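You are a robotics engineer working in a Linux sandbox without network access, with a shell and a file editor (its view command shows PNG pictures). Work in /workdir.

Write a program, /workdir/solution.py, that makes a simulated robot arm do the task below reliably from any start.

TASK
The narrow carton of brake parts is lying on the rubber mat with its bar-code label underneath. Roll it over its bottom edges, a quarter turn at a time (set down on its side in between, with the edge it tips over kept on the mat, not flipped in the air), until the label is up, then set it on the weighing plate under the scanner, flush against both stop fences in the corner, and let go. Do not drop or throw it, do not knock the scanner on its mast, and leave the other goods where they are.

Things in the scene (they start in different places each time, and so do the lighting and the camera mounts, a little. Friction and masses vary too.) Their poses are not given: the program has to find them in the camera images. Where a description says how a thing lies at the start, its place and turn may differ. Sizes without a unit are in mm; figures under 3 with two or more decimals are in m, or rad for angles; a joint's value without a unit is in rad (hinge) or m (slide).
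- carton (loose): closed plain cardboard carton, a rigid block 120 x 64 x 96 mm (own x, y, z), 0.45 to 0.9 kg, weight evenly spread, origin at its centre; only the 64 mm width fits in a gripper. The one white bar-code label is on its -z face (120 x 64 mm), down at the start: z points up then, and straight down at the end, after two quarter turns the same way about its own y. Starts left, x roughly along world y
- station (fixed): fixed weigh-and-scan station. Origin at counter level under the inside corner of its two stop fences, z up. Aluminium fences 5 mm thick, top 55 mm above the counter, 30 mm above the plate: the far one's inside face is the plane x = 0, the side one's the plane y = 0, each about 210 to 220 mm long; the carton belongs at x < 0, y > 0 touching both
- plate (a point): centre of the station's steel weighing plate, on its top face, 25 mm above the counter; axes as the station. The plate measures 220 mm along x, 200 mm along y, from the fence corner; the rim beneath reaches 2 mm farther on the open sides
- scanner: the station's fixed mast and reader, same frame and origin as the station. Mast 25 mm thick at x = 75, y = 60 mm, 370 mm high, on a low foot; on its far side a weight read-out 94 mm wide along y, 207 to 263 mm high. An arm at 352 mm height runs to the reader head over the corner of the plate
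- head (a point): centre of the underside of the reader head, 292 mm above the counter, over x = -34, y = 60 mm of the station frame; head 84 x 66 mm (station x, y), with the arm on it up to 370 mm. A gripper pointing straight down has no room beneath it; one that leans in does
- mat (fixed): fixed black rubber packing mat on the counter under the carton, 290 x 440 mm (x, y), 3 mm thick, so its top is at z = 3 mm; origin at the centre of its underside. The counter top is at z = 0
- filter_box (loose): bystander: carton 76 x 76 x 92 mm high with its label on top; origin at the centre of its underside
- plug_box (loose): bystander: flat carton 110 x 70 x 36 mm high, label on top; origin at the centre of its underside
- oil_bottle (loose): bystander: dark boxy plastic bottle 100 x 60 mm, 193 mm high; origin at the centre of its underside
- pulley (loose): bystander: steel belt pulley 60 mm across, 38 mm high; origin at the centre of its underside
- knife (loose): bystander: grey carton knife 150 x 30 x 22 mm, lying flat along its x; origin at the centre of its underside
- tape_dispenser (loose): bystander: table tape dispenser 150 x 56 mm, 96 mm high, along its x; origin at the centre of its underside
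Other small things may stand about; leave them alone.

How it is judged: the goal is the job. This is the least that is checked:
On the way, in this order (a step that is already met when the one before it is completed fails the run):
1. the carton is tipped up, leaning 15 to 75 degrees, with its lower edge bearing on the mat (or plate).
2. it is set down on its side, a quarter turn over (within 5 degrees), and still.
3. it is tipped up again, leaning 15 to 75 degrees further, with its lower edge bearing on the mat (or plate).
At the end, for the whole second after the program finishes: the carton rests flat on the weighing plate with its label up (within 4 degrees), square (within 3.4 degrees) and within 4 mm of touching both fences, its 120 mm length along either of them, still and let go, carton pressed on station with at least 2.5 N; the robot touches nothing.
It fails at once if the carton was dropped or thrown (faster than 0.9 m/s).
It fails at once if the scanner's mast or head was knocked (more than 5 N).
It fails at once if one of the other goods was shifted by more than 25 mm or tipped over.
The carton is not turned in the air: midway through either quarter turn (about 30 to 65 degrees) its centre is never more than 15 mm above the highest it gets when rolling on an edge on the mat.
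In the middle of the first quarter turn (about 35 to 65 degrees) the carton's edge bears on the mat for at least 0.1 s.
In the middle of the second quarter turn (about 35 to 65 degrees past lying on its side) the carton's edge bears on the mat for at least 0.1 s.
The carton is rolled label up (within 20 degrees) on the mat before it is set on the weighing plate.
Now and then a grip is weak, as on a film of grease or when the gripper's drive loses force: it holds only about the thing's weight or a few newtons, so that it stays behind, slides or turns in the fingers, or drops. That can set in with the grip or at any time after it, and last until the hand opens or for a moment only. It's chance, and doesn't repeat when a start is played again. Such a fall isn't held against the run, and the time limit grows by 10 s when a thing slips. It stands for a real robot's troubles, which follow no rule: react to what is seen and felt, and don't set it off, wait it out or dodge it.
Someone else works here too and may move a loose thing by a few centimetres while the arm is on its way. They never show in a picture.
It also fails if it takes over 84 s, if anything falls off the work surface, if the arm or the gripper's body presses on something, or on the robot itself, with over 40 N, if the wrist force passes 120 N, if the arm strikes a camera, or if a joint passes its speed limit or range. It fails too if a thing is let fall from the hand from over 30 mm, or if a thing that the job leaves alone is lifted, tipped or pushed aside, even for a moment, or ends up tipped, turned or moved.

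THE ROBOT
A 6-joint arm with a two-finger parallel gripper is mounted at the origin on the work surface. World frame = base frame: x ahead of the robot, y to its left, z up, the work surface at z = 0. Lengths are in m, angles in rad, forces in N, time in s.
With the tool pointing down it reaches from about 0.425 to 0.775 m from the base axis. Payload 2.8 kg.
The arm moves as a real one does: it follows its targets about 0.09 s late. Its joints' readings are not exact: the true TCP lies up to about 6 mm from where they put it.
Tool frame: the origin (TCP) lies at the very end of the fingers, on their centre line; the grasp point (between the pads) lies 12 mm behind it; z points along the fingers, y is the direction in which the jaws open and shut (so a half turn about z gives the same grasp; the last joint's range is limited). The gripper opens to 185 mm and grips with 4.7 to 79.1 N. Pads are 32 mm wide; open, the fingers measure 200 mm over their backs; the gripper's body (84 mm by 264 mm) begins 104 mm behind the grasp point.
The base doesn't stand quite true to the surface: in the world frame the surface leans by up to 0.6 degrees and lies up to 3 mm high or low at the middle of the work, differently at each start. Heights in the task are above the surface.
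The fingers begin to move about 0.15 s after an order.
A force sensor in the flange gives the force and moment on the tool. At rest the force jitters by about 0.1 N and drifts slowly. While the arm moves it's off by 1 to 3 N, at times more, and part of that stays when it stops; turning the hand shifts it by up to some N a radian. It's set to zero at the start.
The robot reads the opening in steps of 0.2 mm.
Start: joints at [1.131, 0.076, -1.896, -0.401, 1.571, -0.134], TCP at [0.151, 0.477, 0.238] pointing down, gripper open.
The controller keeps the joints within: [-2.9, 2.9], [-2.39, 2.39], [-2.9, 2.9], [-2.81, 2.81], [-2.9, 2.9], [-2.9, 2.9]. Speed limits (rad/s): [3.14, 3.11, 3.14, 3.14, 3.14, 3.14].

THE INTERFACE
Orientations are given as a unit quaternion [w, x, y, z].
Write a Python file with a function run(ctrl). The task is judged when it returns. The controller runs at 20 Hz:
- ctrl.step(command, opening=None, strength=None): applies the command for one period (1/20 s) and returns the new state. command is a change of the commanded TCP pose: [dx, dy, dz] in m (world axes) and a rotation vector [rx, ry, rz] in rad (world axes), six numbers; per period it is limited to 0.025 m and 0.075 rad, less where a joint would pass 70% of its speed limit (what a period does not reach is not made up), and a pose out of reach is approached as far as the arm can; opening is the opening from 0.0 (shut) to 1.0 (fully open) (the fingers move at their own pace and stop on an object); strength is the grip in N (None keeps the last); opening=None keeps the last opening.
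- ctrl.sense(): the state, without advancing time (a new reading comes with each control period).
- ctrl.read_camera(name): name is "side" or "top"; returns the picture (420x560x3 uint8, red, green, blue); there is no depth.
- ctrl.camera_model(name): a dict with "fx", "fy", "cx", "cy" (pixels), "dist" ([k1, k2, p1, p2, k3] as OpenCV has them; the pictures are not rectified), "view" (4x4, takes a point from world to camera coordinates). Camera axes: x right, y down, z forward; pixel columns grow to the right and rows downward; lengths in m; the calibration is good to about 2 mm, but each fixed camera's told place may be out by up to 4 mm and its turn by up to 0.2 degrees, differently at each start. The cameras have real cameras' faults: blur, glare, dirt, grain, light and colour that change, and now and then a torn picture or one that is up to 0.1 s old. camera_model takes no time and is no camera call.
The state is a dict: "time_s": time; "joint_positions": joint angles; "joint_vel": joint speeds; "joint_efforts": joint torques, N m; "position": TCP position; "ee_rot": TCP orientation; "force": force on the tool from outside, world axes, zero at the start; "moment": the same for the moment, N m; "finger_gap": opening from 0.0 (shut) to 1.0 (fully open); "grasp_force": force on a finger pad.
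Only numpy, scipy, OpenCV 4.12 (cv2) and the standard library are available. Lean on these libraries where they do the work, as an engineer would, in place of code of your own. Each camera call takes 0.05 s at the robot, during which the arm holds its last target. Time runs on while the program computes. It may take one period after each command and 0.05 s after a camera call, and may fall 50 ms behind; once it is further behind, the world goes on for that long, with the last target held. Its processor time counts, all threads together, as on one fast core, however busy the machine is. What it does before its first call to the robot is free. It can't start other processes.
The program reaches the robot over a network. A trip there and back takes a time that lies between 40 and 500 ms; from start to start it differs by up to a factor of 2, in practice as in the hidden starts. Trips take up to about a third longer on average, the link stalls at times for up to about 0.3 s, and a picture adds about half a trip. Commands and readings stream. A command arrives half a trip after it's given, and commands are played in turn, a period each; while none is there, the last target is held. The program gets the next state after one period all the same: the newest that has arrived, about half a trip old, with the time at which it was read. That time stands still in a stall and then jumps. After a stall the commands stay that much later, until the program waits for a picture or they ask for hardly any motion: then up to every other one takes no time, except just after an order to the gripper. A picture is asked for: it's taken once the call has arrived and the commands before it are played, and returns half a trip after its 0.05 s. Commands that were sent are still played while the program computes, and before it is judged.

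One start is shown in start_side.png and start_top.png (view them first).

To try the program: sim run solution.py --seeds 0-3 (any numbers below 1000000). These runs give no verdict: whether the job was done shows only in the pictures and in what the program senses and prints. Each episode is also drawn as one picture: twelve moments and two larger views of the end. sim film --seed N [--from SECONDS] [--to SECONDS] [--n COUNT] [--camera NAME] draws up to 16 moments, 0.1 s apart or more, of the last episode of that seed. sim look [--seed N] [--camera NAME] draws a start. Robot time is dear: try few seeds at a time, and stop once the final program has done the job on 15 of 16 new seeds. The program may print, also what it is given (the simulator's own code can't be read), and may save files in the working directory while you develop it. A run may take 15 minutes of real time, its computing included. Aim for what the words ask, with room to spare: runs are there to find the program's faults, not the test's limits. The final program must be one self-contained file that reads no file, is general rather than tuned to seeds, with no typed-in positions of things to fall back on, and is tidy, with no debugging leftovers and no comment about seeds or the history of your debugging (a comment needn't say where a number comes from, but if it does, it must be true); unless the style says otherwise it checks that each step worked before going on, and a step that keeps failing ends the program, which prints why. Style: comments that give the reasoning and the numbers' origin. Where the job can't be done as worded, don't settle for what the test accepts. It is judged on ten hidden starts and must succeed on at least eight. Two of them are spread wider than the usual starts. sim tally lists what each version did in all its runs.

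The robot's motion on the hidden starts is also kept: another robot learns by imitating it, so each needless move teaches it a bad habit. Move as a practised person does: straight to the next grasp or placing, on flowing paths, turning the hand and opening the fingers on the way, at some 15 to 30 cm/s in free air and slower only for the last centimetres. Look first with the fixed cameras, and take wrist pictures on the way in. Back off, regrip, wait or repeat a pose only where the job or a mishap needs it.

View /workdir/start_side.png

View /workdir/start_top.png

```bash
cd /workdir; ls -la; sim --help; sim run --help; sim film --help; sim look --help; nproc; python3 -V; python3 -c "import cv2, scipy, matplotlib"
```

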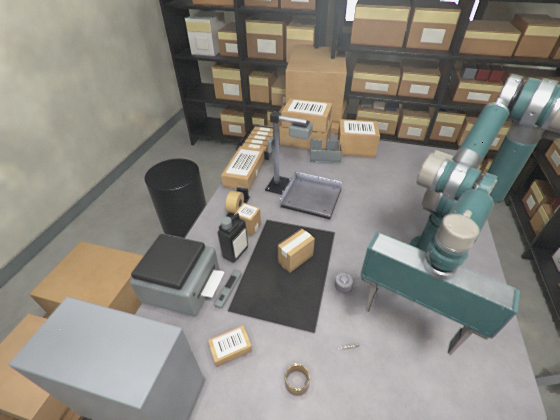

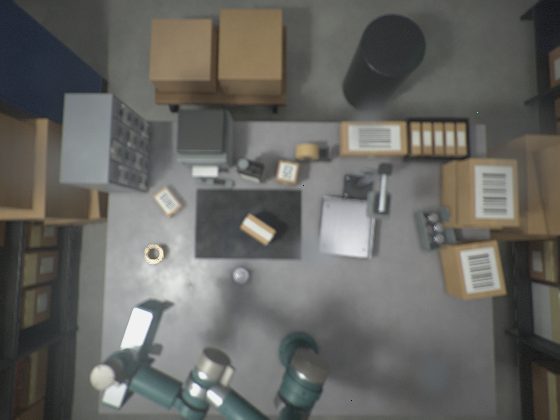

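```text
total 668
drwxr-xr-x  3 agent agent   4096 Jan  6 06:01 .
drwxr-xr-x 23 root  root    4096 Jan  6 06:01 ..
drwxr-xr-x  2 agent agent   4096 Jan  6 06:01 pics
-rw-r--r--  1 agent agent 361796 Jan  1  1970 start_side.png
-rw-r--r--  1 agent agent 304687 Jan  1  1970 start_top.png
usage: sim [-h] {run,look,film,tally} ...

positional arguments:
  {run,look,film,tally}

options:
  -h, --help            show this help message and exit
usage: sim run [-h] [--seeds SEEDS] [--film] program

positional arguments:
  program

options:
  -h, --help     show this help message and exit
  --seeds SEEDS
  --film
usage: sim film [-h] [--seed SEED] [--from START] [--to STOP] [--n N]
                [--camera CAMERA]

options:
  -h, --help       show this help message and exit
  --seed SEED
  --from START
  --to STOP
  --n N
  --camera CAMERA
usage: sim look [-h] [--seed SEED] [--camera CAMERA]

options:
  -h, --help       show this help message and exit
  --seed SEED
  --camera CAMERA
4
Python 3.13.15
Traceback (most recent call last):
  File "<string>", line 1, in <module>
    import cv2, scipy, matplotlib
ModuleNotFoundError: No module named 'matplotlib'
```

```bash
cd /workdir; mkdir -p data; cat > probe.py <<'E'
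import numpy as np, cv2, pickle, time, os
def run(ctrl):
    d={'cam':{n:ctrl.camera_model(n) for n in('side','top')},'s0':ctrl.sense(),'img':{'side':[],'top':[]}}
    for i in range(4):
        for n in('side','top'):
            d['img'][n].append(ctrl.read_camera(n)); print(n,ctrl.sense()['time_s'])
    k=int(abs(d['cam']['side']['view'][0][3])*1e7)
    print('key',k); print(d['cam']); print(d['s0'])
    pickle.dump(d,open(f'/workdir/data/p_{k}.pkl','wb'))
E
time sim run probe.py --seeds 0-2; ls data pics; sim tally
```

```bash
cd /workdir; python3 -c "
import cv2
a=cv2.imread('start_side.png')[90:340,190:390];b=cv2.imread('start_top.png')[130:300,180:420]
cv2.imwrite('a.png',cv2.resize(a,None,fx=5,fy=5,interpolation=cv2.INTER_CUBIC));cv2.imwrite('b.png',cv2.resize(b,None,fx=5,fy=5,interpolation=cv2.INTER_CUBIC))"; sim look --seed 5
```

View /workdir/a.png

View /workdir/b.png

```text
seed 0: ran (2.19 s)
  peaks (forces smoothed over 0.04 s; joint_speed as a share of its limit): {'wrist_N': 0.02, 'joint_speed': 0.0}
  printed:
    side 0.0917
    top 0.2083
    side 0.3167
    top 0.425
    side 0.5417
    top 0.65
    side 0.7583
    top 0.875
    key 5598775
    {'side': {'fx': 320.55625000000003, 'fy': 320.6525, 'cx': 281.67, 'cy': 203.83875, 'dist': array([-0.0326 ,  0.03686, -0.00016, -0.00024, -0.01284]), 'view': array([[-0.95883612, -0.28366898,  0.01285351,  0.55987759],
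           [-0.19616515,  0.62897585, -0.75226898,  0.2200178 ],
           [ 0.20531083, -0.72382408, -0.65873073,  1.18211121],
           [ 0.        ,  0.        ,  0.        ,  1.        ]])}, 'top': {'fx': 320.55625000000003, 'fy': 320.6525, 'cx': 281.67, 'cy': 203.83875, 'dist': array([-0.0326 ,  0.03686, -0.00016, -0.00024, -0.01284]), 'view': array([[-0.00592983, -0.99997702, -0.00328474,  0.05056115],
           [-0.99676793,  0.0061739 , -0.08009723,  0.58296818],
           [ 0.08011567,  0.00279916, -0.99678164,  1.27787536],
           [ 0.        ,  0.        ,  0.        ,  1.        ]])}}
    {'time_s': 0.0, 'joint_positions': array([ 1.13098811,  0.07674578, -1.89643273, -0.40046728,  1.57080346,
           -0.1340328 ]), 'joint_vel': array([ 5.44794528e-04, -5.22297440e-04, -1.70025676e-03, -1.12330633e-03,
           -1.26971255e-03, -4.41628503e-05]), 'joint_efforts': array([-6.64018090e-03, -2.79075839e+01,  1.79896277e+01, -5.41579721e+00,
           -1.67369611e-02,  1.01931899e-02]), 'position': array([0.15030578, 0.47637364, 0.2377205 ]), 'ee_rot': array([ 4.54614322e-04,  8.06545576e-01,  5.91171140e-01, -8.42647168e-04]), 'force': array([0., 0., 0.]), 'moment': array([-5.50390926e-05, -7.74417616e-04,  4.68453270e-04]), 'grasp_force': 0.0, 'finger_gap': 1.0002492144327662}
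seed 1: ran (2.39 s)
  peaks (forces smoothed over 0.04 s; joint_speed as a share of its limit): {'wrist_N': 0.03, 'joint_speed': 0.0}
  printed:
    side 0.1083
    top 0.25
    side 0.3833
    top 0.5167
    side 0.6583
    top 0.7917
    side 0.9333
    top 1.0667
    key 5688099
    {'side': {'fx': 320.55625000000003, 'fy': 320.6525, 'cx': 281.67, 'cy': 203.83875, 'dist': array([-0.0326 ,  0.03686, -0.00016, -0.00024, -0.01284]), 'view': array([[-0.96726177, -0.25362922, -0.00876879,  0.56880991],
           [-0.16164239,  0.64235421, -0.74916807,  0.18800626],
           [ 0.19564358, -0.72322422, -0.66232191,  1.20686147],
           [ 0.        ,  0.        ,  0.        ,  1.        ]])}, 'top': {'fx': 320.55625000000003, 'fy': 320.6525, 'cx': 281.67, 'cy': 203.83875, 'dist': array([-0.0326 ,  0.03686, -0.00016, -0.00024, -0.01284]), 'view': array([[-2.02007000e-02, -9.99795828e-01, -4.82762746e-04,
             7.15147485e-02],
           [-9.96461026e-01,  2.01727221e-02, -8.15995362e-02,
             5.81386207e-01],
           [ 8.15926146e-02, -1.16731349e-03, -9.96665080e-01,
             1.29815166e+00],
           [ 0.00000000e+00,  0.00000000e+00,  0.00000000e+00,
             1.00000000e+00]])}}
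    {'time_s': 0.0, 'joint_positions': array([ 1.13100941,  0.07675759, -1.89645537, -0.40048388,  1.57081045,
           -0.13399221]), 'joint_vel': array([-0.0003046 ,  0.0002836 , -0.00115774, -0.00013211,  0.00167759,
            0.00102608]), 'joint_efforts': array([-1.54220520e-01, -2.05063049e+01,  1.80642840e+01, -5.42556067e+00,
            2.89170272e-03,  2.36783245e-02]), 'position': array([0.15029196, 0.47637364, 0.2377076 ]), 'ee_rot': array([ 4.55838604e-04,  8.06551273e-01,  5.91163353e-01, -8.52143032e-04]), 'force': array([0., 0., 0.]), 'moment': array([0.00897594, 0.00598362, 0.00338223]), 'grasp_force': 0.0, 'finger_gap': 1.0002492144327662}
seed 2: ran (2.23 s)
  peaks (forces smoothed over 0.04 s; joint_speed as a share of its limit): {'wrist_N': 0.04, 'joint_speed': 0.0}
  printed:
    side 0.1
    top 0.2167
    side 0.3333
    top 0.45
    side 0.5667
    top 0.6833
    side 0.8
    top 0.9083
    key 5725484
    {'side': {'fx': 320.55625000000003, 'fy': 320.6525, 'cx': 281.67, 'cy': 203.83875, 'dist': array([-0.0326 ,  0.03686, -0.00016, -0.00024, -0.01284]), 'view': array([[-9.58119653e-01, -2.86367941e-01, -3.63625593e-04,
             5.72548415e-01],
           [-1.90343577e-01,  6.37792422e-01, -7.46317726e-01,
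             2.18166113e-01],
           [ 2.13953388e-01, -7.14992468e-01, -6.65589753e-01,
             1.21257961e+00],
           [ 0.00000000e+00,  0.00000000e+00,  0.00000000e+00,
             1.00000000e+00]])}, 'top': {'fx': 320.55625000000003, 'fy': 320.6525, 'cx': 281.67, 'cy': 203.83875, 'dist': array([-0.0326 ,  0.03686, -0.00016, -0.00024, -0.01284]), 'view': array([[ 0.01487087, -0.9996983 ,  0.01954909,  0.03586164],
           [-0.99615874, -0.0164999 , -0.08599722,  0.58588908],
           [ 0.08629384, -0.01819514, -0.99610356,  1.29844151],
           [ 0.        ,  0.        ,  0.        ,  1.        ]])}}
    {'time_s': 0.0, 'joint_positions': array([ 1.13102277,  0.07676481, -1.89644391, -0.40046897,  1.57079066,
           -0.13398011]), 'joint_vel': array([-2.70421269e-04, -5.30458134e-04,  9.40337529e-04,  2.20969595e-05,
            7.56159646e-04, -1.03282041e-03]), 'joint_efforts': array([ 2.97098200e-02, -2.07990126e+01,  1.79738040e+01, -5.41395060e+00,
           -1.23423855e-02, -1.84027179e-02]), 'position': array([0.15029065, 0.47637338, 0.23770622]), 'ee_rot': array([ 4.67093450e-04,  8.06550888e-01,  5.91163870e-01, -8.52091369e-04]), 'force': array([0., 0., 0.]), 'moment': array([-0.00013779,  0.00130401,  0.00098334]), 'grasp_force': 0.0, 'finger_gap': 1.0002492144327662}
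3 run
data:
p_5598775.pkl
p_5688099.pkl
p_5725484.pkl

pics:
version 1, probe.py: 3 runs, on seeds 0-2; peak wrist force 0 N, highest fall 0 mm, largest shift of a thing to be left alone 0 mm
The program as it stands hasn't run.

real	0m17.281s
user	0m0.063s
sys	0m0.023s
```

```text
picture: /workdir/pics/look_1.png
```

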